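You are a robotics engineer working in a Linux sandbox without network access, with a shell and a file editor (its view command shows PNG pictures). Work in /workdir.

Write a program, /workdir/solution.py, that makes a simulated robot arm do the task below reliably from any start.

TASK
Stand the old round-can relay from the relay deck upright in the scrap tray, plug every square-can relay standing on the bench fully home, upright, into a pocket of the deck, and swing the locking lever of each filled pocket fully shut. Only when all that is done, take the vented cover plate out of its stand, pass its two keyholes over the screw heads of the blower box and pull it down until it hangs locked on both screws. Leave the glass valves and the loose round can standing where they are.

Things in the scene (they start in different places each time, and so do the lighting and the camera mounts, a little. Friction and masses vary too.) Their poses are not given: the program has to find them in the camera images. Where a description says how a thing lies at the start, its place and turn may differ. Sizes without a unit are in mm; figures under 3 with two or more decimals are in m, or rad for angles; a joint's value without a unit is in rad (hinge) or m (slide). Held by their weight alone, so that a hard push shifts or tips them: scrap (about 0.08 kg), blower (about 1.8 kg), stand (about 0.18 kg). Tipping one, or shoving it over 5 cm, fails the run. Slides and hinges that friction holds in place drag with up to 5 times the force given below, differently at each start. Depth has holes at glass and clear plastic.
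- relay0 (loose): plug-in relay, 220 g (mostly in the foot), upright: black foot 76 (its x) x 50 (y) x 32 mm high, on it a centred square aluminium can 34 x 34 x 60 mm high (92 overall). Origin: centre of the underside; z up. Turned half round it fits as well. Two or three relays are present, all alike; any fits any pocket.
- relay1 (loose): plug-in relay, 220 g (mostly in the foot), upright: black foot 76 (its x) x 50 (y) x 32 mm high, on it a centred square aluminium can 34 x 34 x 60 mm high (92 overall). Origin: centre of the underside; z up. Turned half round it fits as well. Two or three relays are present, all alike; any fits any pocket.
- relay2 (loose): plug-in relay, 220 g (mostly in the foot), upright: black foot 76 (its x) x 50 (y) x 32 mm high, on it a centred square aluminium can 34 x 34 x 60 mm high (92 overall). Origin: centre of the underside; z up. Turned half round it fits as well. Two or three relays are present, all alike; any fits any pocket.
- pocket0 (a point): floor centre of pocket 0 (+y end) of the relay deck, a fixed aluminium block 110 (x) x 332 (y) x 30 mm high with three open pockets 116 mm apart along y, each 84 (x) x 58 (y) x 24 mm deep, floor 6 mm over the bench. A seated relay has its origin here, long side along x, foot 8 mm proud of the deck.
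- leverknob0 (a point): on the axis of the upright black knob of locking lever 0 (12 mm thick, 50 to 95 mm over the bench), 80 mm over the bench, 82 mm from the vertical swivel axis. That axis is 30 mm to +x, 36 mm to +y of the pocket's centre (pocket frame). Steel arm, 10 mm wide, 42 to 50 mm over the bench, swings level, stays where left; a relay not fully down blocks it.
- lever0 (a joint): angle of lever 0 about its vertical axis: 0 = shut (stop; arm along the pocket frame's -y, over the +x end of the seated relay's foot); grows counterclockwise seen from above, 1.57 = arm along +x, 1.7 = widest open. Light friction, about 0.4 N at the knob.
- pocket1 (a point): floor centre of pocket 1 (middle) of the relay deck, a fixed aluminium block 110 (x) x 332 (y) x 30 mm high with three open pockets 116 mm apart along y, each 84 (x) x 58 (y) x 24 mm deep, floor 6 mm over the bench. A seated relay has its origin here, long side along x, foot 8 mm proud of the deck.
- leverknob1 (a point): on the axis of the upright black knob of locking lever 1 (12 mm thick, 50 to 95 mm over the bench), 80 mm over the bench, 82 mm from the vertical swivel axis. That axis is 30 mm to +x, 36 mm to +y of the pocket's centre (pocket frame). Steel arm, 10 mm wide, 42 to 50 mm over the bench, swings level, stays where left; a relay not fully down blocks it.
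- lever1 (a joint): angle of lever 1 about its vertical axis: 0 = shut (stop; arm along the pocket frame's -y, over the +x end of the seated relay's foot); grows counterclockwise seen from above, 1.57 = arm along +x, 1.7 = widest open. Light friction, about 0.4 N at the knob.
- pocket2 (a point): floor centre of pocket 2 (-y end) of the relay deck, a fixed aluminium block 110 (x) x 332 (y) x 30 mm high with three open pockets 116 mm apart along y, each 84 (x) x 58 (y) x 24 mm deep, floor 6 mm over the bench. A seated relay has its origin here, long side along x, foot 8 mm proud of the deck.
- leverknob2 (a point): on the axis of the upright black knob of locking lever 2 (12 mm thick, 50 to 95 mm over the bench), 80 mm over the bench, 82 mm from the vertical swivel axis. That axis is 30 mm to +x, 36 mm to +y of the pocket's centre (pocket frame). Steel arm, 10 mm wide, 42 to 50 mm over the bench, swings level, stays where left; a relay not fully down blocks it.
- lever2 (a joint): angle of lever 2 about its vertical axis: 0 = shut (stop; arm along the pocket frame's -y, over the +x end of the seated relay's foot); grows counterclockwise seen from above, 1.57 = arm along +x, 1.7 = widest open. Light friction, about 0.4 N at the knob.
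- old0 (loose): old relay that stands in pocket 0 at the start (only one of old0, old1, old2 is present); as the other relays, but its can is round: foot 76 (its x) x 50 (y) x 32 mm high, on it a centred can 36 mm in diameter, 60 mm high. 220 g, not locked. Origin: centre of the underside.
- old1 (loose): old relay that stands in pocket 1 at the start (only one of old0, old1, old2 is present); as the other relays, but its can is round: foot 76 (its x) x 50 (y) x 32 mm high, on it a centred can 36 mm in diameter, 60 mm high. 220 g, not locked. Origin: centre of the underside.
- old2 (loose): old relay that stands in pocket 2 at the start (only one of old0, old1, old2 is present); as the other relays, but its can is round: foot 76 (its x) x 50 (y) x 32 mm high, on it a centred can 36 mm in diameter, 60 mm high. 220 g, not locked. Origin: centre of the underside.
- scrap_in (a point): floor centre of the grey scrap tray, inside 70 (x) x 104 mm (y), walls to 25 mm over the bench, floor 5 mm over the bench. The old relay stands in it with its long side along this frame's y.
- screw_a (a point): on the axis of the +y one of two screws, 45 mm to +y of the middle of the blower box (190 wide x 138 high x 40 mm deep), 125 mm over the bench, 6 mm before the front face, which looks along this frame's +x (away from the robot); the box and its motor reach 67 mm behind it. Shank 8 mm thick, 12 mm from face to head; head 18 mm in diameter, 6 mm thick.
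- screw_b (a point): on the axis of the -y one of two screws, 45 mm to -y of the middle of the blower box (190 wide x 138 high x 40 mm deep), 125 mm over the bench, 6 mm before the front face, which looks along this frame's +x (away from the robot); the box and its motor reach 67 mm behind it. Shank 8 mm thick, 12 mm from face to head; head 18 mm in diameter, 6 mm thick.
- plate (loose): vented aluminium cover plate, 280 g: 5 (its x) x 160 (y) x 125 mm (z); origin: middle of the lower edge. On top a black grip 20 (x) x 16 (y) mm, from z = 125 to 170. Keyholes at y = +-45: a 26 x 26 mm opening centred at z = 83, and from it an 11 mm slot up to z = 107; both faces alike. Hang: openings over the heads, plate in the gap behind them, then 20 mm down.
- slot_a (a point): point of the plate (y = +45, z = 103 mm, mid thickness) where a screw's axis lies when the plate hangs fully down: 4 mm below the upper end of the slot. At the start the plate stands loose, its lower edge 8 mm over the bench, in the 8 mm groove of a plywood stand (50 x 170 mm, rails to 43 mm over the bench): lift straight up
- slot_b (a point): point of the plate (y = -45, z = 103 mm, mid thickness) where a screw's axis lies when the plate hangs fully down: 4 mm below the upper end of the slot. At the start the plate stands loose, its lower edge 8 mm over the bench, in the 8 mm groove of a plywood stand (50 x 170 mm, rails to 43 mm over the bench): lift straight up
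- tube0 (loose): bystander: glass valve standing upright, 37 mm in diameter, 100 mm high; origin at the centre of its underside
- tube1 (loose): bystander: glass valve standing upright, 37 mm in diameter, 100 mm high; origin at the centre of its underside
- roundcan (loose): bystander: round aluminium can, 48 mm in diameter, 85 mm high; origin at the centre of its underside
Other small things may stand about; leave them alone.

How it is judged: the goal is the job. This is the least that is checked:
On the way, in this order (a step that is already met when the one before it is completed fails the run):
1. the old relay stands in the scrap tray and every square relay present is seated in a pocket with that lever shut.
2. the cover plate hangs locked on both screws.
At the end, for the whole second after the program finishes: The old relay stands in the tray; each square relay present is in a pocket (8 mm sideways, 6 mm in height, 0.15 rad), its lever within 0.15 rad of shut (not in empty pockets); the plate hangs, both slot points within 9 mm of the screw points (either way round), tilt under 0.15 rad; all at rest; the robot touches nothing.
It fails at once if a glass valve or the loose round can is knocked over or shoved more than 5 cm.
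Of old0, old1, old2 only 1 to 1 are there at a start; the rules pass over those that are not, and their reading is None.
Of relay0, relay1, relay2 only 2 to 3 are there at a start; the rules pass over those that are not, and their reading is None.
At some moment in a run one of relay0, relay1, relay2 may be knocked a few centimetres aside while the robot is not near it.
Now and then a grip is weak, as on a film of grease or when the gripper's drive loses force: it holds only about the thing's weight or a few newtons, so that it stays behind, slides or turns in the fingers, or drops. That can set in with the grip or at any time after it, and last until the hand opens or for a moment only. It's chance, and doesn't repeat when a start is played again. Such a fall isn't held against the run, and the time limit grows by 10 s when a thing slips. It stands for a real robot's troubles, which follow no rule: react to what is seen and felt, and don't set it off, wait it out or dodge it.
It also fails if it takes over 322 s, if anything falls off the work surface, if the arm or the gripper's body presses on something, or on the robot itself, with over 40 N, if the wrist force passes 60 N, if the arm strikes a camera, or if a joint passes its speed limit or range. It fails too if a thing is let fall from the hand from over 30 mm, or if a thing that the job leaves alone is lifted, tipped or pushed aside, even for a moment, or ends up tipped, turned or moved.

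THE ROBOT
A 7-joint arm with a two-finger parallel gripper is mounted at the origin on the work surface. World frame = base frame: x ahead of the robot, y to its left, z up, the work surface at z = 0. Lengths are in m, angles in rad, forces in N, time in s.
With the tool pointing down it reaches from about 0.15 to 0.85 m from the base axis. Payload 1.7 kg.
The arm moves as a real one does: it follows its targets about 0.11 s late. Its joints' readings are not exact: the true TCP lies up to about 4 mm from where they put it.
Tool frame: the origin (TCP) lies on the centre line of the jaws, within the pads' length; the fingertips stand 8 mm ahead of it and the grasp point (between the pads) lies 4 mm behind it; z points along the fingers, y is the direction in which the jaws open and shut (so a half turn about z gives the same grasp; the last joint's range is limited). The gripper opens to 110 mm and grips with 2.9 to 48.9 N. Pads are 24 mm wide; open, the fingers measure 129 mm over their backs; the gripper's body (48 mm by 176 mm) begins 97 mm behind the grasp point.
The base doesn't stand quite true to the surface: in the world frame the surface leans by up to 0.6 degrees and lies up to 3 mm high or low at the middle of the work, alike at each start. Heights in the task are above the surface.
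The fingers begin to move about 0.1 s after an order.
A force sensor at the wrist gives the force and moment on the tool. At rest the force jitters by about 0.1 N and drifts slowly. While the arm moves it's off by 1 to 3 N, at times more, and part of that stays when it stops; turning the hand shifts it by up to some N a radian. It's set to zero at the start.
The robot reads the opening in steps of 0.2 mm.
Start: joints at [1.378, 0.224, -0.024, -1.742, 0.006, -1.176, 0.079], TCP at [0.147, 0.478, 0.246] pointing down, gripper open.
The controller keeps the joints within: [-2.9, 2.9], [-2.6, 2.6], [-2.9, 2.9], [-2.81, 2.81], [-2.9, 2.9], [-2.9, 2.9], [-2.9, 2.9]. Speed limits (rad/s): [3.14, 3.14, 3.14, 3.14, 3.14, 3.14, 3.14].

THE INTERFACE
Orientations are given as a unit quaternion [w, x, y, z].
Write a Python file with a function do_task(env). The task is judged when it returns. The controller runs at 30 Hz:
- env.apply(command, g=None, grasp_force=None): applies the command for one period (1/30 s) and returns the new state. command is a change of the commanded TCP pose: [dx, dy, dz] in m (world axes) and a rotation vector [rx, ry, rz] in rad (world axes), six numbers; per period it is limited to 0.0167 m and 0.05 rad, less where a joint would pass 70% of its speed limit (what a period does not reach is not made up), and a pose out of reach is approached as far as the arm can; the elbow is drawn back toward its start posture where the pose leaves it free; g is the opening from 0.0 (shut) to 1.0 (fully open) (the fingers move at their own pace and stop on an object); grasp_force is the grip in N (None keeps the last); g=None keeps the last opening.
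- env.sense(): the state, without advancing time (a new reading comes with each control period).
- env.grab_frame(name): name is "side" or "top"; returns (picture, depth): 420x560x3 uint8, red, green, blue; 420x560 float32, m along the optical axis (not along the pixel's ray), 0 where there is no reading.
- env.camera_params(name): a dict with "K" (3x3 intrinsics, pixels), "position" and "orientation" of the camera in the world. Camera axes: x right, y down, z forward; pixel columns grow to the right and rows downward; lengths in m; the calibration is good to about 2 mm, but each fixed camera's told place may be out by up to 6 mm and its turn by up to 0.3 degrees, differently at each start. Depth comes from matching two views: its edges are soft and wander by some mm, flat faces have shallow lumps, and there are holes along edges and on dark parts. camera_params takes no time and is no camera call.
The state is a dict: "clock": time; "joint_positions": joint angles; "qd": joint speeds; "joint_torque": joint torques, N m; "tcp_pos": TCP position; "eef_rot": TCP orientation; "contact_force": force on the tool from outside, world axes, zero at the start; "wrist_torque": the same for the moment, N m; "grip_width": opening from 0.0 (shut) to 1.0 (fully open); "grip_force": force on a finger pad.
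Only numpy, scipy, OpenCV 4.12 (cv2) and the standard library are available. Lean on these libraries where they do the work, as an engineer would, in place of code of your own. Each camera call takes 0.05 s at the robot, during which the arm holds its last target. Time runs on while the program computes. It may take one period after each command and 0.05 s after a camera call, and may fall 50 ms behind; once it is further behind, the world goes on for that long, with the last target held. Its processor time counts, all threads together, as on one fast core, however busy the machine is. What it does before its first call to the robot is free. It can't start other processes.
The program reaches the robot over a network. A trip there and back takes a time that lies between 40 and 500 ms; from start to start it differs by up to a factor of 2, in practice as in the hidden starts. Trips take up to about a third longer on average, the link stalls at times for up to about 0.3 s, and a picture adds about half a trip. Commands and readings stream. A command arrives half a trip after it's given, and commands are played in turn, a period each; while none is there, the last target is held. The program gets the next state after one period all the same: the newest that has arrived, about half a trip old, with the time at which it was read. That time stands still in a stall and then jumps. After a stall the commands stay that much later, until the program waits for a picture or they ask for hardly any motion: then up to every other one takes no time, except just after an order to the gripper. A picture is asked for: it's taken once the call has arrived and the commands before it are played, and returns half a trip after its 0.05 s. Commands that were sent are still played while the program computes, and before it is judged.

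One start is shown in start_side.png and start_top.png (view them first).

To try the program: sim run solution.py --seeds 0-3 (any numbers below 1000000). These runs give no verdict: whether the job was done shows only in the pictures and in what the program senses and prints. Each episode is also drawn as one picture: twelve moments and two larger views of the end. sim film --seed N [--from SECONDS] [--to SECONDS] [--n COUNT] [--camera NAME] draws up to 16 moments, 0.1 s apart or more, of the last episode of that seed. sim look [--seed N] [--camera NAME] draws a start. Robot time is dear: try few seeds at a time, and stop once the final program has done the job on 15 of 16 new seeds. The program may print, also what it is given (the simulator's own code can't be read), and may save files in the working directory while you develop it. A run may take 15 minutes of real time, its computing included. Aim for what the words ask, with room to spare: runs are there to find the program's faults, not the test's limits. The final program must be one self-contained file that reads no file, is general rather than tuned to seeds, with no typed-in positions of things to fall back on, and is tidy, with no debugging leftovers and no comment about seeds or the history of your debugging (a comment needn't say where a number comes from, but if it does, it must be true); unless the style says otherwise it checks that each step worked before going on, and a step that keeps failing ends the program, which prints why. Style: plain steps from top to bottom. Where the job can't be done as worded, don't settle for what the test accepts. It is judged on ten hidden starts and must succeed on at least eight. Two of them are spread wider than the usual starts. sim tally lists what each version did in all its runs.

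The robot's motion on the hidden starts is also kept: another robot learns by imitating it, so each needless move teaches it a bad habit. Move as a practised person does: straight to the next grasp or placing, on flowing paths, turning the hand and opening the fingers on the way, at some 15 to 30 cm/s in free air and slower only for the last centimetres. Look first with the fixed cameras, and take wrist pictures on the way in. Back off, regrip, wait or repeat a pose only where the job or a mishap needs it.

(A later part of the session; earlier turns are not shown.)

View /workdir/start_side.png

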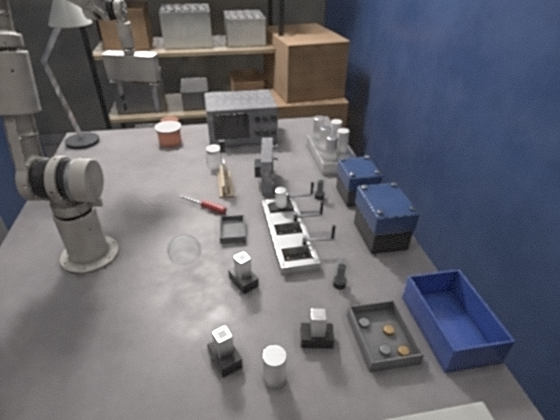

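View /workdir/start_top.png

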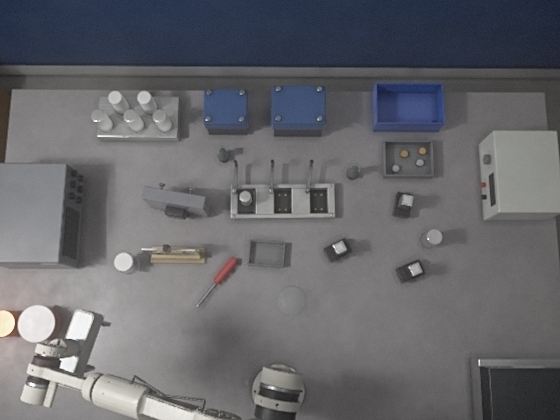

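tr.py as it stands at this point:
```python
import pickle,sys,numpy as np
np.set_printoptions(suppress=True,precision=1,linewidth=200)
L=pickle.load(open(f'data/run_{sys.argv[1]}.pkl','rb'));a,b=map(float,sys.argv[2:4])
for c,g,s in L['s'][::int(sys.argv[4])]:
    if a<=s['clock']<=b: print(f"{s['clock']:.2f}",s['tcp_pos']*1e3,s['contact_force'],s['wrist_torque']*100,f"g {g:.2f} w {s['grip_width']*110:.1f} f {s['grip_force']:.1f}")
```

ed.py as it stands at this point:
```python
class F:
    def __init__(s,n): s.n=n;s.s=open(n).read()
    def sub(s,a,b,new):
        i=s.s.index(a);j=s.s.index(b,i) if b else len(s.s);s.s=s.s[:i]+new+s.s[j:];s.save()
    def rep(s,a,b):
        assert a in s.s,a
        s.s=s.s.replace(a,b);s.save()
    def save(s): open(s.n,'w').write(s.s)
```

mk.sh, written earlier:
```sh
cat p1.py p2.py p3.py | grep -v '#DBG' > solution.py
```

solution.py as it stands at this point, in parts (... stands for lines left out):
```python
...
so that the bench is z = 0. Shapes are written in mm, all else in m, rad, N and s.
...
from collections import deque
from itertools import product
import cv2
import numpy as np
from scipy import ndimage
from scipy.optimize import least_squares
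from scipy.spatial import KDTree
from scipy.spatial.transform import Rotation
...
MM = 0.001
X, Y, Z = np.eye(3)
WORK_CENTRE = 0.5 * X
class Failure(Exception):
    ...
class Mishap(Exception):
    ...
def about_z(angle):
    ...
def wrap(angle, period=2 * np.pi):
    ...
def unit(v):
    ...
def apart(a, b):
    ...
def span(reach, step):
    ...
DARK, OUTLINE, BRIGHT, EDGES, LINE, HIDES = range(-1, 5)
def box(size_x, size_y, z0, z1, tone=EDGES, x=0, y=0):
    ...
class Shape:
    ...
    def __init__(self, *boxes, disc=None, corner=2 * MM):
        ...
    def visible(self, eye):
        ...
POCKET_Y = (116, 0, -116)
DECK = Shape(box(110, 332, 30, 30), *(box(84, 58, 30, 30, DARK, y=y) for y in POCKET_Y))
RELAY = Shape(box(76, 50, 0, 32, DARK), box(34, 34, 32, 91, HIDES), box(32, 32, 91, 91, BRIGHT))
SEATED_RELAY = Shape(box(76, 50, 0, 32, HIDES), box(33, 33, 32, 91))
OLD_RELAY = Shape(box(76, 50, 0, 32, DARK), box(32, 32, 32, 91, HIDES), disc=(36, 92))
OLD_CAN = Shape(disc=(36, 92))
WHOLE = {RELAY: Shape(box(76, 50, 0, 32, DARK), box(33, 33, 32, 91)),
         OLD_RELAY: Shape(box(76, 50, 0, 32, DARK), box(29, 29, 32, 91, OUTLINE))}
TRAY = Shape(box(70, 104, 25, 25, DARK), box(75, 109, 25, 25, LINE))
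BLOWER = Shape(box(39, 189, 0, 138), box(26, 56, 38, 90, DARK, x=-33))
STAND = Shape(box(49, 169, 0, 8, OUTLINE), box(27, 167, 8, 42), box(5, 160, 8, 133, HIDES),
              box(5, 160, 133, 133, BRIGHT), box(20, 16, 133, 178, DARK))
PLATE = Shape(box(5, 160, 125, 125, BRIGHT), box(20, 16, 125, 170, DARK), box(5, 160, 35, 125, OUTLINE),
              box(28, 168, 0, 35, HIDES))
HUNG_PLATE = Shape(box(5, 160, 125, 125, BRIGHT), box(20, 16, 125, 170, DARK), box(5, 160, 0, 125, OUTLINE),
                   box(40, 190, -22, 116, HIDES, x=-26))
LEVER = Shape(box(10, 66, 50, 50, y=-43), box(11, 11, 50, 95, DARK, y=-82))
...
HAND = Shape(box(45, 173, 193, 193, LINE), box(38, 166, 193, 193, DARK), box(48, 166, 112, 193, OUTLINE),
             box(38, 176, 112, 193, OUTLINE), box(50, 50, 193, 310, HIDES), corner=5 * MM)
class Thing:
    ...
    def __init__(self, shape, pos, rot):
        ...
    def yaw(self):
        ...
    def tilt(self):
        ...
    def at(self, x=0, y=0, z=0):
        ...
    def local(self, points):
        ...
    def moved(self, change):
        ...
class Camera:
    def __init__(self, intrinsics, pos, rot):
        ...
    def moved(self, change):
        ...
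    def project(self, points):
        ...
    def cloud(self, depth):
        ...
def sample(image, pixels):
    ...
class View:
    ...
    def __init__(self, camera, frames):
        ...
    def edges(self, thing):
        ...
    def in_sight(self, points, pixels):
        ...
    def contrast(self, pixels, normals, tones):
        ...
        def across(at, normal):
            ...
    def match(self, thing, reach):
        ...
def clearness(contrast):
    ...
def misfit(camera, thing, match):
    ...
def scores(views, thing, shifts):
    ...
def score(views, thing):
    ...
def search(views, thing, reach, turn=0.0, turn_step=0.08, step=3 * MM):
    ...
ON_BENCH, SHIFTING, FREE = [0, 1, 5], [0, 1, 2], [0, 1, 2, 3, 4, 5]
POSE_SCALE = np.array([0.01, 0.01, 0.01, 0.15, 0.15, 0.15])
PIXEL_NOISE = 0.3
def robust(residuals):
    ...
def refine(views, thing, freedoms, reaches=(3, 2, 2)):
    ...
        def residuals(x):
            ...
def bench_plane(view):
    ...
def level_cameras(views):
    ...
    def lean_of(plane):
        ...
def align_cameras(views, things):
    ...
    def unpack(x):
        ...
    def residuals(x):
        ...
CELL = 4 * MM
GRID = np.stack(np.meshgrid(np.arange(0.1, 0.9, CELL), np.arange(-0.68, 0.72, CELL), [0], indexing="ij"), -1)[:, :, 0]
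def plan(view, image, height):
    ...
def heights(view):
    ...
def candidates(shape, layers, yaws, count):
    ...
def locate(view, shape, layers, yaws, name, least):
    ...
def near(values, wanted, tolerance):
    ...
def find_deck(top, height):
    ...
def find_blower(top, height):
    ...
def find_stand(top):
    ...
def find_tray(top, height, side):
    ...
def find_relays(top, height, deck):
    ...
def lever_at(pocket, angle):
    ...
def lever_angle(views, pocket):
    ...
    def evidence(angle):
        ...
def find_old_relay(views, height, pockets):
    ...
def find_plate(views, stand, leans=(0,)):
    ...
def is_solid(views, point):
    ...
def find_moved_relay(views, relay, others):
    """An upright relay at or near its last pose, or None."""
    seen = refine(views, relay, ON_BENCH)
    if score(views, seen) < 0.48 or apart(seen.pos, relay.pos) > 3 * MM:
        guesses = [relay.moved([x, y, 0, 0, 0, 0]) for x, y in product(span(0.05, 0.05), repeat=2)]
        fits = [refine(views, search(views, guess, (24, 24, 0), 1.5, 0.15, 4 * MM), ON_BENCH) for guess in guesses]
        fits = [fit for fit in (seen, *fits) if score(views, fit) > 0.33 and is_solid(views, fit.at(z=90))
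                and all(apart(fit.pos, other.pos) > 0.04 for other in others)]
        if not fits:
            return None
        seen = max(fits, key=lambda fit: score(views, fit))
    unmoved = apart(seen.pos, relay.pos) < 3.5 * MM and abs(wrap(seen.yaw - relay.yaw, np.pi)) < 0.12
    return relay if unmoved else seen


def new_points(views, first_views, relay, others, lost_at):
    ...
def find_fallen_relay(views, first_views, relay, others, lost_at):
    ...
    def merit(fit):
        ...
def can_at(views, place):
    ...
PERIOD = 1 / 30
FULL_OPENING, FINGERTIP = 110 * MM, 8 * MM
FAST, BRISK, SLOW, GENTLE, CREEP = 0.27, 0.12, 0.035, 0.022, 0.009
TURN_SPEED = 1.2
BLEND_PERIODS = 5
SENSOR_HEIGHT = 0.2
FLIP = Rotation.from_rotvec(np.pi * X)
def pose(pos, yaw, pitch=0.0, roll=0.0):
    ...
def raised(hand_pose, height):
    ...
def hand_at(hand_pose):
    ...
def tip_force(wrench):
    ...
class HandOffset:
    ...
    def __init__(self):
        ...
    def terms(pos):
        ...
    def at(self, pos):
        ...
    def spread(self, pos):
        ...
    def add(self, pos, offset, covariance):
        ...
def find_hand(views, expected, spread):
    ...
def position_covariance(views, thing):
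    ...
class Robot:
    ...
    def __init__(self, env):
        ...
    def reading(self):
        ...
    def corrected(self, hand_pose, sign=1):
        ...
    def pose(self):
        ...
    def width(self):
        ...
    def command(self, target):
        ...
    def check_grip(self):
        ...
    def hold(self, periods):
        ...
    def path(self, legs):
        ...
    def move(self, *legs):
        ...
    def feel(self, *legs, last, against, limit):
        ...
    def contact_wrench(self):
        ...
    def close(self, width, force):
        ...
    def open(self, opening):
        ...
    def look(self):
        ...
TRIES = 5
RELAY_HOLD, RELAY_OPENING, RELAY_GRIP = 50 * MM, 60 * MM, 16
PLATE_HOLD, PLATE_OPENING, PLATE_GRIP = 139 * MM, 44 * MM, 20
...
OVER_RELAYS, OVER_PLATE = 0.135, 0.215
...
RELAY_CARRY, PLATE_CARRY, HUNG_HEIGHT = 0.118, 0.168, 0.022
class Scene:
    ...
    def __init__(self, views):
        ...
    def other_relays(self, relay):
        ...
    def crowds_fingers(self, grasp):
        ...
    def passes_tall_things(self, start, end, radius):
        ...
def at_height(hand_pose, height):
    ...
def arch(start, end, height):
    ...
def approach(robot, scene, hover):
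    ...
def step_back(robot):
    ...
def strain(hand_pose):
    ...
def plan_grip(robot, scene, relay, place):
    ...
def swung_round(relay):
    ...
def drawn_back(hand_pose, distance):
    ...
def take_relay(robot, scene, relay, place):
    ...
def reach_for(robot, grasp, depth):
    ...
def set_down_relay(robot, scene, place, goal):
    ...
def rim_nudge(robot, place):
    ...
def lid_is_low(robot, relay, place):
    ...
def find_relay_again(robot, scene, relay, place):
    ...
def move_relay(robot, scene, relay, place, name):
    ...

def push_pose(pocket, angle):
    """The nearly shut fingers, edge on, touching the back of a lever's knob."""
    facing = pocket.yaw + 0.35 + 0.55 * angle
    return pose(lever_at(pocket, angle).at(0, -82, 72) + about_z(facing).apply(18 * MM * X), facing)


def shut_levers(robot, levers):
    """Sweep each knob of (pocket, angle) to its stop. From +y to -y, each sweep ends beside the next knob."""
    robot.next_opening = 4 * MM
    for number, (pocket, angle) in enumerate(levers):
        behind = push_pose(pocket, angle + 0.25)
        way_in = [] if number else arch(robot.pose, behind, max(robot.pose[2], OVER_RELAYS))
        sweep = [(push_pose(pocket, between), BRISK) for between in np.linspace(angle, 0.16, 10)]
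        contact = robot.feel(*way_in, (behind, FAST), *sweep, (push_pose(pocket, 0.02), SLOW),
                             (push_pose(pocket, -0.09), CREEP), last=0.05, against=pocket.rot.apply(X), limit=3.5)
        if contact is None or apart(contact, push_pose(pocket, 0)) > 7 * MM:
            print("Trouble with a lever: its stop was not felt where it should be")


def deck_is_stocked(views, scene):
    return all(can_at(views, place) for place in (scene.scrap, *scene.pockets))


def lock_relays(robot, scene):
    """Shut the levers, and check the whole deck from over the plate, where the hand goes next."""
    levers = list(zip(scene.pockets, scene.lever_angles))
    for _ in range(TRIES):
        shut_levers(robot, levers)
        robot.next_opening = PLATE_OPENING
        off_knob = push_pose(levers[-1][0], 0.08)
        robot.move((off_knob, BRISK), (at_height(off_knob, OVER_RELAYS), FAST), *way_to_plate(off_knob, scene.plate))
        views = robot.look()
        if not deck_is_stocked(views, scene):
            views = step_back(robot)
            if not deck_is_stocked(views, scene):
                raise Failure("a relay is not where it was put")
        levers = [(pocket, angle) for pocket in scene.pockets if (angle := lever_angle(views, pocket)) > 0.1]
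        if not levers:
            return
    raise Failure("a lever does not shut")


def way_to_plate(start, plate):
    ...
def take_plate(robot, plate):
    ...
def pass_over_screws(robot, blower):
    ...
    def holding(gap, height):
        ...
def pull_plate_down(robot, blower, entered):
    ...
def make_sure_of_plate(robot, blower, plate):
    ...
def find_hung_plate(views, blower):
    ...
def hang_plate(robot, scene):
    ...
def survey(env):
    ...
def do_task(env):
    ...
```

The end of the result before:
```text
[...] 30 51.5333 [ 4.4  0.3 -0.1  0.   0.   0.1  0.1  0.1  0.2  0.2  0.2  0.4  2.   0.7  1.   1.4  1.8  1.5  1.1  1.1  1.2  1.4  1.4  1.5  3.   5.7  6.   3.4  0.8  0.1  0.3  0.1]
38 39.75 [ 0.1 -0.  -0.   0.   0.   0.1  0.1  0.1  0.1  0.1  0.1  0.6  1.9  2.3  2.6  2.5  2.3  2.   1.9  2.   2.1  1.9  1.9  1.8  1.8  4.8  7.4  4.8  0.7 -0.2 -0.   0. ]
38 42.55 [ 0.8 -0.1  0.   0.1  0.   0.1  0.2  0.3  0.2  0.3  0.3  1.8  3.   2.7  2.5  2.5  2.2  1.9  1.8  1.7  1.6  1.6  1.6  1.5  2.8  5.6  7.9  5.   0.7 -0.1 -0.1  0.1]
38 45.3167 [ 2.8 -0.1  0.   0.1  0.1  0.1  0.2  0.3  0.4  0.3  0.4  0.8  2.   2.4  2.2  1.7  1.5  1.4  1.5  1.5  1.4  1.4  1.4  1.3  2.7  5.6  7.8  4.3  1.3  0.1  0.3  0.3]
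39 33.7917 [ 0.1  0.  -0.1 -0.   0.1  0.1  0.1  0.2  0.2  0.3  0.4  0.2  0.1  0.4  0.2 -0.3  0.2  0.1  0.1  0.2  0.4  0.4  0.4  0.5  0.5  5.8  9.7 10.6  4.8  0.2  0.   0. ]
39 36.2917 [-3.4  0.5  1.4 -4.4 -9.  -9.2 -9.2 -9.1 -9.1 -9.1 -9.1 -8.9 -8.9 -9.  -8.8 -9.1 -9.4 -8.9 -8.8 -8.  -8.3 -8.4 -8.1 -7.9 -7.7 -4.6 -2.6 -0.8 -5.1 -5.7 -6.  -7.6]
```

```bash
cd /workdir && grep -v 'gaps\|cand\|peaks' data/out_39.txt; python3 tr.py 39 31 38 3; ls -la pics | grep _39
```

```text
seed 39: ran (55.23 s, 1.41 s of it while the program computed)
  printed:
       fit relay deck [0.9]
       fit blower box [0.56]
       fit plate's stand [0.57]
       fit scrap tray [0.36]
      look t=5.5 [ 0.57 -0.11  0.12  1.53] seen [ 4.6 12.2 -7.4] was [0. 0. 0.] now [ 4.6 12.  -7.3] sd [0.8 1.  0.8] 0.56 lag [0.2 0.5 0.5]
        contact [ 0.208 -0.006  0.993] 10.825
      look t=13.7 [ 0.35 -0.43  0.12 -0.57] seen [ 4.   1.  -1.9] was [ 4.4 11.5 -7. ] now [ 4.   2.2 -2.8] sd [0.6 0.8 0.8] 0.54 lag [0.5 0.4 0.4]
        follow 0.6 [-0.277  0.16   0.   ] -0.006
        contact [ 0.542 -0.319 21.454] 18.4417
        catch [ 0.104 -0.647] [-5.019  3.563 31.227  0.381  1.154 -0.052]
        contact [ 0.081 -0.235 -2.171] 20.9417
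      look t=23.5 [ 0.57 -0.42  0.12  0.24] seen [ 6.4  9.1 -8.2] was [ 4.3  5.4 -4.3] now [ 5.5  7.1 -5.8] sd [0.7 1.  1.2] 0.52 lag [0.4 0.4 1.1]
        follow 0.58 [-0.073 -0.293  0.   ] 0.01
        contact [ 0.525 -0.286 24.373] 27.925
        catch [-0.021 -0.873] [-1.828  6.1   21.377  1.06   0.495 -0.041]
        contact [ 0.008 -0.244  2.875] 30.2583
        lever 1.44 [ 4.632 -0.087  0.425] 33.7917
        lever 1.28 [2.822 2.279 0.26 ] 36.2917
      look t=40.0 [0.44 0.36 0.21 0.13] seen [-0.6  5.7 -2.7] was [ 2.5 14.9 -7.1] now [-0.3  7.1 -3.8] sd [0.7 1.  1.4] 0.52 lag [ 0.4 -0.7  0.6]
        stands 0.65 [-8.589 -7.19  -1.218]
        stands 0.75 [-1.735 -2.612  2.083]
        stands 0.7 [-1.881 -1.442  2.132]
      look t=44.6 [ 0.66  0.24  0.19 -0.33] seen [ 1.6  5.6 -2.7] was [ 2.  11.6 -6.4] now [ 2.1  8.6 -4.6] sd [0.7 1.  1.2] 0.56 lag [0.2 0.2 0.5]
        in 23.211262206209774 45.3417
    Trouble with the plate: it met the screw heads
        slid -1.4495836350215119
        in 5 50.875
        down [  0.41    0.025 -19.887] 52.4083
      look t=53.9 [ 0.63  0.25  0.23 -0.34] seen [ 1.2  5.3 -3.2] was [ 1.8  8.1 -4.3] now [ 1.6  7.2 -4. ] sd [0.7 1.1 1.1] 0.49 lag [-0.1 -0.   0.4]
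        hung 0.6 [ 0.257  2.    -0.227] [-0.962  0.838  0.   ]
    Done: the old relay is in the tray, 2 relays are locked and the plate hangs.
seed 39 drawn, picture: /workdir/pics/film_74_39.png
1 run
31.02 [ 560.8 -228.1   62.1] [ 0.2  0.3 -0.1] [-0.3 -1.   0.4] g 0.55 w 59.9 f 0.0
31.12 [ 559.9 -227.8   65. ] [ 0.2  0.5 -1.8] [-0.9 -0.1 -0.6] g 0.04 w 59.9 f 0.0
31.23 [ 559.6 -227.7   77.8] [ 0.4  0.4 -1.4] [-1.   0.5  0.1] g 0.04 w 59.9 f 0.0
31.32 [ 560.8 -227.6   99.9] [-0.2  0.3 -0.6] [-3.4  2.4  0.9] g 0.04 w 59.9 f 0.0
31.42 [ 564.5 -224.7  120.5] [-0.3  0.1 -0.9] [-6.3  3.1 -0.2] g 0.04 w 53.4 f 0.0
31.52 [ 573.6 -214.5  134.7] [ 0.7 -0.8  0.3] [-6.4  3.8  0.7] g 0.04 w 38.7 f 0.0
31.62 [ 588.9 -194.8  140.3] [0.6 0.8 0.5] [-2.1  0.7 -0.2] g 0.04 w 21.5 f 0.0
31.72 [ 603.8 -174.8  140.6] [-1.2  0.5  1.6] [-1.4  2.1 -0.6] g 0.04 w 8.0 f 0.0
31.82 [ 621.7 -150.9  140.3] [ 1.1 -0.3 -0. ] [ 0.2  0.2 -1.1] g 0.04 w 4.4 f 0.0
31.93 [ 638.2 -129.2  140.3] [-0.2 -0.4 -0.8] [-1.1  0.2 -0.2] g 0.04 w 4.0 f 0.0
32.02 [ 654.7 -107.7  140.4] [1.2 0.  0.5] [-0.5 -0.6 -1.3] g 0.04 w 4.0 f 0.0
32.12 [670.3 -88.2 138.5] [ 0.9  0.9 -0.4] [ 3.2 -4.  -0.4] g 0.04 w 4.0 f 0.0
32.23 [681.  -73.9 129.1] [-0.9  1.3  1.2] [ 5.9 -3.1  0.7] g 0.04 w 4.0 f 0.0
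32.33 [686.1 -67.8 110.6] [ 0.4  0.5 -0.8] [ 5.4 -3.8 -0.5] g 0.04 w 4.0 f 0.0
32.42 [685.8 -70.4  90.8] [-0.1 -0.8 -0.7] [ 3.4 -0.6  0.3] g 0.04 w 4.0 f 0.0
32.52 [684.8 -77.5  79. ] [-0.7  0.7 -0.5] [ 3.1 -3.7  0.3] g 0.04 w 4.0 f 0.0
32.62 [683.9 -88.2  75.7] [ 0.2 -0.1 -0.3] [11.4 -0.1 -0.1] g 0.04 w 4.0 f 0.2
32.73 [ 682.6 -100.3   75.8] [-0.8  0.6  1.2] [10.9 -2.8 -1.4] g 0.04 w 4.0 f 0.2
32.83 [ 680.  -111.8   76.3] [0.1 1.4 1.7] [14.7  3.2 -1.3] g 0.04 w 4.0 f 0.3
32.92 [ 675.6 -122.7   75.7] [-0.2  0.8 -0. ] [12.7 -1.1 -0.7] g 0.04 w 4.0 f 0.3
33.02 [ 668.9 -132.6   75.2] [-0.9  0.8  0. ] [15.8  1.4 -2.2] g 0.04 w 4.0 f 0.3
33.12 [ 660.9 -141.4   75.1] [0.5 1.6 0.3] [18.2 -0.3 -1.1] g 0.04 w 4.0 f 0.4
33.23 [ 651.9 -148.9   75. ] [-0.7  2.2  0.2] [19.  -1.7 -2. ] g 0.04 w 4.0 f 0.4
33.33 [ 641.8 -155.3   75. ] [ 0.8  1.8 -0.7] [18.3 -4.3 -1.9] g 0.04 w 4.0 f 0.4
33.42 [ 631.7 -160.7   75.1] [0.3 0.6 0.1] [14.4 -4.6 -1.7] g 0.04 w 4.0 f 0.3
33.52 [ 623.8 -163.6   75.2] [ 0.2 -0.1 -0.6] [ 9.3 -5.9 -1.4] g 0.04 w 4.0 f 0.4
33.62 [ 618.7 -164.8   75.2] [ 0.5  0.5 -0.1] [ 7.7 -7.  -1.2] g 0.04 w 4.0 f 0.3
33.73 [ 615.6 -164.9   75.3] [0.8 0.2 0.4] [-3.9 -7.7  0.7] g 0.04 w 4.0 f 0.2
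33.83 [ 615.1 -165.1   75.6] [ 7.8 -1.1 -5.1] [ -13.3 -155.5   -4.1] g 0.04 w 4.0 f 3.5
33.92 [ 615.  -165.2   75.7] [10.2 -2.1 -6.3] [ -42.7 -206.1   -2.1] g 0.04 w 4.0 f 4.5
34.02 [ 614.8 -165.2   75.9] [10.9 -2.1 -6.9] [ -40.9 -219.6   -3.3] g 0.04 w 4.0 f 4.9
34.12 [ 615.2 -164.8   76. ] [ 2.8 -0.4 -2.3] [ -4.6 -47.1  -0.8] g 0.04 w 4.0 f 1.1
34.23 [ 616.  -165.4   76.2] [-0.2  0.6 -0.3] [ 0.2  3.  -1.2] g 0.04 w 4.0 f 0.0
34.33 [ 620.5 -168.1   76.4] [-0.3  0.5  0. ] [ 0.   2.7 -0.7] g 0.04 w 4.0 f 0.0
34.42 [ 628.5 -171.8   76.4] [-0.4  0.7  0.2] [ 0.4  2.6 -0.3] g 0.04 w 4.0 f 0.0
34.52 [ 638.1 -176.2   76.4] [ 0.7 -0.7  0.5] [-0.  -0.8  0.4] g 0.04 w 4.0 f 0.0
34.62 [ 647.7 -181.    76.2] [-1.4  0.3 -1. ] [-0.3 -0.1  0.5] g 0.04 w 4.0 f 0.0
34.73 [ 657.2 -185.6   76.1] [-0.2  0.1 -0.4] [-0.9 -0.2 -0. ] g 0.04 w 4.0 f 0.0
34.83 [ 666.6 -190.3   76. ] [-0.5  0.6 -1.1] [-0.1 -1.5  0.1] g 0.04 w 4.0 f 0.0
34.92 [ 674.1 -196.1   75.9] [0.1 1.4 0. ] [ 1.2 -4.1  1.2] g 0.04 w 4.0 f 0.0
35.02 [ 677.8 -204.4   75.7] [ 0.4  0.3 -0. ] [ 1.6 -2.1  1.4] g 0.04 w 4.0 f 0.0
35.12 [ 677.7 -214.    75.5] [0.2 1.4 1. ] [37.1 -1.4 -0. ] g 0.04 w 4.0 f 0.7
35.23 [ 674.5 -225.1   75.3] [0.5 1.8 0.1] [39.3  0.5 -2. ] g 0.04 w 4.0 f 0.8
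35.33 [ 669.2 -235.7   75.4] [-0.9  4.   0. ] [54.8 17.1 -2.8] g 0.04 w 4.0 f 1.1
35.42 [ 663.4 -245.6   74.9] [0.5 4.  0.4] [46.7 -0.3 -2.4] g 0.04 w 4.0 f 1.0
35.52 [ 655.7 -254.5   74.5] [0.1 2.5 1.2] [49.  -3.6 -3.6] g 0.04 w 4.0 f 1.1
35.62 [ 646.7 -262.    74.5] [1.7 3.2 1.6] [51.5 -7.7 -4.1] g 0.04 w 4.0 f 1.1
35.73 [ 636.8 -268.1   74.5] [1.  2.2 2.2] [ 53.6 -14.2  -3.8] g 0.04 w 4.0 f 1.2
35.83 [ 626.9 -272.4   74.5] [1.2 3.5 1.3] [ 67.6 -13.2  -4.7] g 0.04 w 4.0 f 1.4
35.92 [ 619.1 -274.8   74.6] [0.8 3.6 1.6] [ 82.6 -16.1  -7.8] g 0.04 w 4.0 f 1.6
36.02 [ 614.2 -275.9   74.6] [1.3 3.6 1.6] [ 87.9 -21.1  -6.8] g 0.04 w 4.0 f 1.7
36.12 [ 610.9 -276.4   74.7] [1.7 4.1 1.3] [ 92.8 -25.5  -6.9] g 0.04 w 4.0 f 1.8
36.23 [ 608.3 -276.8   74.7] [1.2 5.3 1.7] [106.6 -27.4  -7.6] g 0.04 w 4.0 f 2.0
36.33 [ 607.8 -277.    74.8] [ 5.6  6.5 -0.7] [ 129.6 -114.5  -11.4] g 0.04 w 4.0 f 4.1
36.42 [ 607.8 -277.    74.9] [ 7.2  4.8 -1.6] [  99.5 -142.6  -10.3] g 0.04 w 4.0 f 4.3
36.52 [ 607.7 -277.    74.9] [ 8.4  4.4 -2.2] [  89.  -168.5   -8.6] g 0.04 w 4.0 f 4.8
36.62 [ 607.9 -276.7   75. ] [ 3.   1.8 -3.6] [ 37.8 -62.5  -4.3] g 0.40 w 4.0 f 1.7
36.73 [ 608.  -276.8   76.2] [ 3.1  2.8 -5. ] [ 47.1 -70.1  -4.5] g 0.40 w 4.0 f 2.0
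36.83 [ 608.6 -277.7   85.1] [ 3.7  2.  -3.5] [ 31.8 -54.9  -4.4] g 0.40 w 4.0 f 1.4
36.92 [ 609.3 -279.2  104.8] [ 1.9 -0.3 -0.8] [-5.2 -1.7 -0.8] g 0.40 w 4.6 f 0.0
37.02 [ 608.1 -275.6  126. ] [ 0.9 -1.4 -0.4] [-10.2  -1.5  -0.1] g 0.40 w 16.4 f 0.0
37.12 [ 606.  -261.8  139.4] [ 0.9 -2.   1.6] [-8.1 -2.6 -0.4] g 0.40 w 30.5 f 0.0
37.23 [ 599.3 -234.8  146. ] [-0.6  0.6 -0.2] [-0.8 -0.5 -1.4] g 0.40 w 42.3 f 0.0
37.33 [ 592.3 -208.1  149.4] [ 1.1  0.7 -2.2] [-0.4 -0.1 -1.4] g 0.40 w 43.8 f 0.0
37.42 [ 585.5 -182.   153. ] [ 0.7  0.2 -0. ] [-0.1 -0.2  0.1] g 0.40 w 44.0 f 0.0
37.52 [ 578.8 -156.   156.6] [ 0.1 -0.3  0.5] [-0.7 -0.5 -1.2] g 0.40 w 44.0 f 0.0
37.62 [ 572.5 -132.3  159.9] [0.9 1.1 0.6] [ 0.1 -0.8 -0.8] g 0.40 w 44.0 f 0.0
37.73 [ 565.  -104.6  163.9] [ 1.1  1.4 -1.1] [-0.3  0.4 -0.2] g 0.40 w 44.0 f 0.0
37.83 [558.  -79.3 167.5] [ 0.5 -0.4 -0.3] [-0.6 -0.  -1. ] g 0.40 w 44.0 f 0.0
37.92 [551.2 -53.5 171.1] [-0.3  0.2 -0.9] [-0.3 -0.2 -1.7] g 0.40 w 44.0 f 0.0
-rw-r--r-- 1 agent agent 1802586 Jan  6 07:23 film_74_39.png
```

```bash
cd /workdir && python3 - <<'E'
from ed import F
f=F('p3.py')
f.sub('def shut_levers','def deck_is_stocked','''def shut_levers(robot, levers):
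    """Sweep the knob of each (pocket, angle) to its stop. Returns the pockets from the first unfelt stop on.

    Taken from +y to -y, each full sweep ends beside the next knob, so the hand can stay low.
    """
    robot.next_opening = 4 * MM
    for number, (pocket, angle) in enumerate(levers):
        behind = push_pose(pocket, angle + 0.25)
        way_in = [] if number else arch(robot.pose, behind, max(robot.pose[2], OVER_RELAYS))
        sweep = [(push_pose(pocket, between), BRISK) for between in np.linspace(max(angle, 0.16), 0.16, 10)]
        contact = robot.feel(*way_in, (behind, FAST), *sweep, (push_pose(pocket, 0.02), SLOW),
                             (push_pose(pocket, -0.1), CREEP), last=0.05, against=pocket.rot.apply(X), limit=5.5)
        print('    lever', round(angle, 2), None if contact is None else (contact - push_pose(pocket, 0))[:3] / MM, robot.state['clock'])#DBG
        if contact is None or apart(contact, push_pose(pocket, 0)) > 7 * MM:
            print("Trouble with a lever: its stop was not felt where it should be")
            return [pocket for pocket, _ in levers[number:]]
    return []


''')
f.rep('''        off_knob = push_pose(levers[-1][0], 0.08)
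''','''        off_knob = pose(hand_at(robot.pose).at(x=12), robot.pose[3])
''')
f=F('p1.py')
f.rep('''        fits = [fit for fit in (seen, *fits) if score(views, fit) > 0.33 and is_solid(views, fit.at(z=90))
                and all(apart(fit.pos, other.pos) > 0.04 for other in others)]''','''        fits = [fit for fit in (seen, *fits) if all(apart(fit.pos, other.pos) > 0.04 for other in others)
                and score(views, fit) > (0.33 if is_solid(views, fit.at(z=90)) else 0.5)]''')
f.rep("apart(seen.pos, relay.pos) < 3.5 * MM and","apart(seen.pos, relay.pos) < 5 * MM and")
E
sh mk.sh; grep -n "def shut_levers" -A45 solution.py; grep -B1 -A14 'follow' data/out_104.txt | grep -v gaps| head -50; grep -h follow data/out_*.txt; cat t8.py
```

```text
1016:def shut_levers(robot, levers):
1017-    """Sweep the knob of each (pocket, angle) to its stop. Returns the pockets from the first unfelt stop on.
1018-
1019-    Taken from +y to -y, each full sweep ends beside the next knob, so the hand can stay low.
1020-    """
1021-    robot.next_opening = 4 * MM
1022-    for number, (pocket, angle) in enumerate(levers):
1023-        behind = push_pose(pocket, angle + 0.25)
1024-        way_in = [] if number else arch(robot.pose, behind, max(robot.pose[2], OVER_RELAYS))
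1025-        sweep = [(push_pose(pocket, between), BRISK) for between in np.linspace(max(angle, 0.16), 0.16, 10)]
1026-        contact = robot.feel(*way_in, (behind, FAST), *sweep, (push_pose(pocket, 0.02), SLOW),
1027-                             (push_pose(pocket, -0.1), CREEP), last=0.05, against=pocket.rot.apply(X), limit=5.5)
1028-        if contact is None or apart(contact, push_pose(pocket, 0)) > 7 * MM:
1029-            print("Trouble with a lever: its stop was not felt where it should be")
1030-            return [pocket for pocket, _ in levers[number:]]
1031-    return []
1032-
1033-
1034-def deck_is_stocked(views, scene):
1035-    return all(can_at(views, place) for place in (scene.scrap, *scene.pockets))
1036-
1037-
1038-def lock_relays(robot, scene):
1039-    """Shut the levers, and check the whole deck from over the plate, where the hand goes next."""
1040-    levers = list(zip(scene.pockets, scene.lever_angles))
1041-    for _ in range(TRIES):
1042-        doubtful = shut_levers(robot, levers)
1043-        robot.next_opening = PLATE_OPENING
1044-        off_knob = pose(hand_at(robot.pose).at(x=12), robot.pose[3])
1045-        robot.move((off_knob, BRISK), (at_height(off_knob, OVER_RELAYS), FAST), *way_to_plate(off_knob, scene.plate))
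1046-        views = robot.look()
1047-        if not deck_is_stocked(views, scene):
1048-            views = step_back(robot)
1049-            if not deck_is_stocked(views, scene):
1050-                raise Failure("a relay is not where it was put")
1051-        levers = [(pocket, angle) for pocket in doubtful if (angle := lever_angle(views, pocket)) > 0.06]
1052-        if not levers:
1053-            return
1054-    raise Failure("a lever does not shut")
1055-
1056-
1057-def way_to_plate(start, plate):
1058-    """Legs that climb on the way and end just over the plate's grip."""
1059-    hover = pose(plate.at(z=192), plate.yaw)
1060-    crest = hover + (start - hover) * min(0.13 / max(apart(start, hover), MM), 1)
1061-    return [(at_height(crest, OVER_PLATE - 0.01), FAST), (hover, FAST)]
      look t=13.5 [ 0.4  -0.12  0.12 -0.03] seen [-6.5  3.8 -2.6] was [-6.2  5.5 -5.3] now [-6.4  4.5 -3.6] sd [0.6 0.7 0.8] 0.55 lag [0.3 0.5 0.3]
        follow 0.59 [-0.546  3.62   0.   ] 0.042
        KNOCKED []
    Trouble with a square relay: it is no longer where it stood
        MISHAP 13.525 [ 0.39  -0.115  0.119 -0.034 -0.001  0.   ]
      look t=14.9 [ 0.4  -0.12  0.15 -0.03] seen [-6.3  3.9 -2.4] was [-6.4  4.5 -3.6] now [-6.4  4.2 -3.1] sd [0.6 0.7 0.8] 0.56 lag [ 0.5 -0.1  0.5]
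        again 0.74 [-0.194 -0.048  0.   ]
      look t=15.8 [ 0.4  -0.12  0.12 -0.02] seen [-6.5  3.3 -2.8] was [-6.4  4.2 -3.1] now [-6.4  4.  -3. ] sd [0.6 0.8 0.8] 0.55 lag [0.1 0.1 0.1]
        follow 0.6 [-0.14   1.025  0.   ] 0.018
        contact [ 0.183 -0.011 -1.073] 21.05
      look t=24.0 [ 0.52 -0.33  0.12 -0.35] seen [-5.1  3.5 -1.9] was [-6.4  3.9 -3. ] now [-5.4  3.7 -2.3] sd [0.6 0.7 0.8] 0.51 lag [0.3 0.5 0. ]
        follow 0.6 [0.622 1.686 0.   ] 0.011
        contact [ 0.318 -0.07  -1.333] 29.35
        lever 1.52 [0.139 0.095 0.522] 34.7167
        lever 1.48 [-0.101 -0.226  0.508] 37.6833
      look t=40.5 [ 0.45  0.28  0.21 -0.08] seen [-8.3  7.6 -6.2] was [-7.5  5.4 -5.8] now [-8.1  6.7 -6. ] sd [0.6 0.8 0.9] 0.69 lag [ 0.1 -0.5  0.5]
        stands 0.7 [-0.043  1.738 -1.31 ]
        stands 0.78 [ 4.077 -3.928  1.04 ]
        stands 0.81 [0.212 0.446 1.006]
      look t=45.0 [0.57 0.44 0.19 0.5 ] seen [-8.8  9.4 -8.4] was [-8.6  7.9 -7.7] now [-8.7  8.8 -8.1] sd [0.6 0.7 0.7] 0.65 lag [0.2 0.1 0.9]
        in 5 46.5417
        down [  0.337   0.077 -21.133] 48.175
      look t=49.6 [0.55 0.43 0.23 0.5 ] seen [-8.8  9.1 -7.9] was [-8.7  8.7 -7.9] now [-8.7  8.9 -7.9] sd [0.6 0.7 0.7] 0.67 lag [ 0.  -0.2  0.5]
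        follow 0.66 0.67 [-0.246  1.532  0.   ] -0.003
        follow 0.56 0.57 [-0.02  -1.112  0.   ] 0.027
        follow 0.51 [-0.274  1.002  0.   ] 0.003
        follow 0.42 [ 1.087 -0.566  0.   ] -0.035
        follow 0.13 [3.916 1.727 0.   ] 0.094
        follow 0.64 [ 0.159 -0.096  0.   ] 0.005
        follow 0.6 [ 0.244 -0.454  0.   ] -0.005
        follow 0.64 [-1.034 -0.268  0.   ] 0.001
        follow 0.59 [-0.546  3.62   0.   ] 0.042
        follow 0.6 [-0.14   1.025  0.   ] 0.018
        follow 0.6 [0.622 1.686 0.   ] 0.011
        follow 0.54 [-0.365  1.557  0.   ] -0.004
        follow 0.69 [ 0.229 -0.025  0.   ] 0.006
        follow 0.09 [-0.351 -1.171  0.   ] 0.114
        follow 0.58 [0.012 0.388 0.   ] 0.012
        follow 0.55 [0.34  0.944 0.   ] 0.012
        follow 0.61 [ 0.322 -0.242  0.   ] -0.011
        follow 0.69 [-0.205 -0.846  0.   ] -0.021
        follow 0.55 [-0.082  0.093  0.   ] -0.01
        follow 0.53 [0.008 0.268 0.   ] -0.014
        follow 0.62 [-0.204 -0.289  0.   ] 0.012
        follow 0.65 [-1.15   0.058  0.   ] 0.015
        follow 0.55 [0.871 0.928 0.   ] -0.035
        follow 0.62 [-0.295  0.909  0.   ] 0.01
        follow 0.59 [0.428 0.234 0.   ] -0.004
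        follow 0.69 [-0.679 -0.238  0.   ] -0.022
        follow 0.6 [-0.277  0.16   0.   ] -0.006
        follow 0.58 [-0.073 -0.293  0.   ] 0.01
        follow 0.6 [-0.578  0.9    0.   ] 0.028
        follow 0.45 [ 1.87  -1.065  0.   ] -0.087
        follow 0.45 [ 1.505 -1.32   0.   ] -0.042
        follow 0.6 [-0.568  0.018  0.   ] -0.034
        follow 0.56 0.57 [0.062 0.885 0.   ] 0.007
        follow 0.66 0.65 [1.086 0.018 0.   ] -0.043
        follow 0.69 0.69 [0.907 0.16  0.   ] -0.035
        follow 0.53 0.53 [-0.586  1.121  0.   ] 0.048
        follow 0.14 0.18 [-5.187 -3.638  0.   ] 0.047
        follow 0.47 0.48 [-0.857  0.531  0.   ] 0.018
        follow 0.47 0.49 [-0.523  0.434  0.   ] 0.005
        follow 0.56 [0.016 1.323 0.   ] 0.022
        follow 0.61 [-0.018 -1.9   -0.025] -0.086
        follow 0.54 [-0.31 -0.38  0.  ] -0.028
        follow 0.09 [-1.304  3.263  0.   ] -0.065
        follow 0.61 [0.397 1.054 0.   ] 0.018
        follow 0.57 [-0.01   0.319  0.   ] -0.008
        follow 0.69 [-0.022  0.523  0.   ] -0.025
exec(open('p1.py').read()+open('p2.py').read()+open('p3.py').read())
import pickle,dbg,sys,io,contextlib
np.set_printoptions(suppress=True,precision=1,linewidth=220)
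def load(sd):
    L=pickle.load(open(f'data/run_{sd}.pkl','rb'));fr=iter(L['f'])
    class E:
        def sense(s):return L['s'][0][2]
        def camera_params(s,n):return L['p'][n]
        def grab_frame(s,n):return next(fr)[1]
    with contextlib.redirect_stdout(io.StringIO()): r=Robot(E());sc=Scene(r.views)
    looks=[]
    for a,b in zip(L['f'][4::2],L['f'][5::2]):
        r.state=L['s'][min(b[2],len(L['s'])-1)][2];looks.append(([View(v.camera,[f[1]]) for v,f in zip(r.views,(a,b))],r.reading(),r.width))
    return r,sc,looks
if __name__=='__main__':
  ims=[]
  for sd in (2,8,9):
    r,sc,looks=load(sd)
    ims+=[dbg.crop(v,[Thing(RELAY,p.pos,p.rot)],22,6) for v in looks[-1][0] for p in ([sc.scrap]+sc.pockets)[-3:]]
  dbg.sheet(ims,6)
```

```bash
cd /workdir && export OMP_NUM_THREADS=1 && python3 - <<'E'
from ed import F
f=F('p1.py')
f.rep('''        fits = [fit for fit in (seen, *fits) if all(apart(fit.pos, other.pos) > 0.04 for other in others)
                and score(views, fit) > (0.33 if is_solid(views, fit.at(z=90)) else 0.5)]''','''        # The hand may hide the lid from the depth pictures; the edges then have to be clearer.
        fits = [fit for fit in fits if all(apart(fit.pos, other.pos) > 0.04 for other in others)
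                and score(views, fit) > (0.33 if is_solid(views, fit.at(z=90)) else 0.5)]
        if score(views, seen) > 0.4:
            fits.append(seen)''')
E
sh mk.sh; awk 'length>120' solution.py; python3 -m pyflakes solution.py 2>&1 | head; sim run solution.py --seeds 200-203
```

```text
seed 200: ran (59.33 s, 1.51 s of it while the program computed)
  peaks (forces smoothed over 0.04 s; joint_speed as a share of its limit): {'wrist_N': 20.96, 'joint_speed': 0.54}
  printed:
    Done: the old relay is in the tray, 3 relays are locked and the plate hangs.
seed 201: ran (63.75 s, 2.2 s of it while the program computed)
  peaks (forces smoothed over 0.04 s; joint_speed as a share of its limit): {'wrist_N': 20.08, 'joint_speed': 0.54}
  printed:
    A square relay has moved by 44 mm
    Done: the old relay is in the tray, 3 relays are locked and the plate hangs.
seed 202: ran (59.66 s, 1.87 s of it while the program computed)
  peaks (forces smoothed over 0.04 s; joint_speed as a share of its limit): {'wrist_N': 12.46, 'joint_speed': 0.53}
  printed:
    Done: the old relay is in the tray, 3 relays are locked and the plate hangs.
seed 203: ran (53.64 s, 1.44 s of it while the program computed)
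  peaks (forces smoothed over 0.04 s; joint_speed as a share of its limit): {'wrist_N': 35.86, 'joint_speed': 0.53}
  printed:
    The relay's foot caught a rim
    The relay's foot caught a rim
    Done: the old relay is in the tray, 2 relays are locked and the plate hangs.
seed 200 drawn, picture: /workdir/pics/film_90_200.png
seed 201 drawn, picture: /workdir/pics/film_90_201.png
seed 202 drawn, picture: /workdir/pics/film_90_202.png
seed 203 drawn, picture: /workdir/pics/film_90_203.png
4 run
```

View /workdir/pics/film_90_203.png

View /workdir/pics/film_90_201.png

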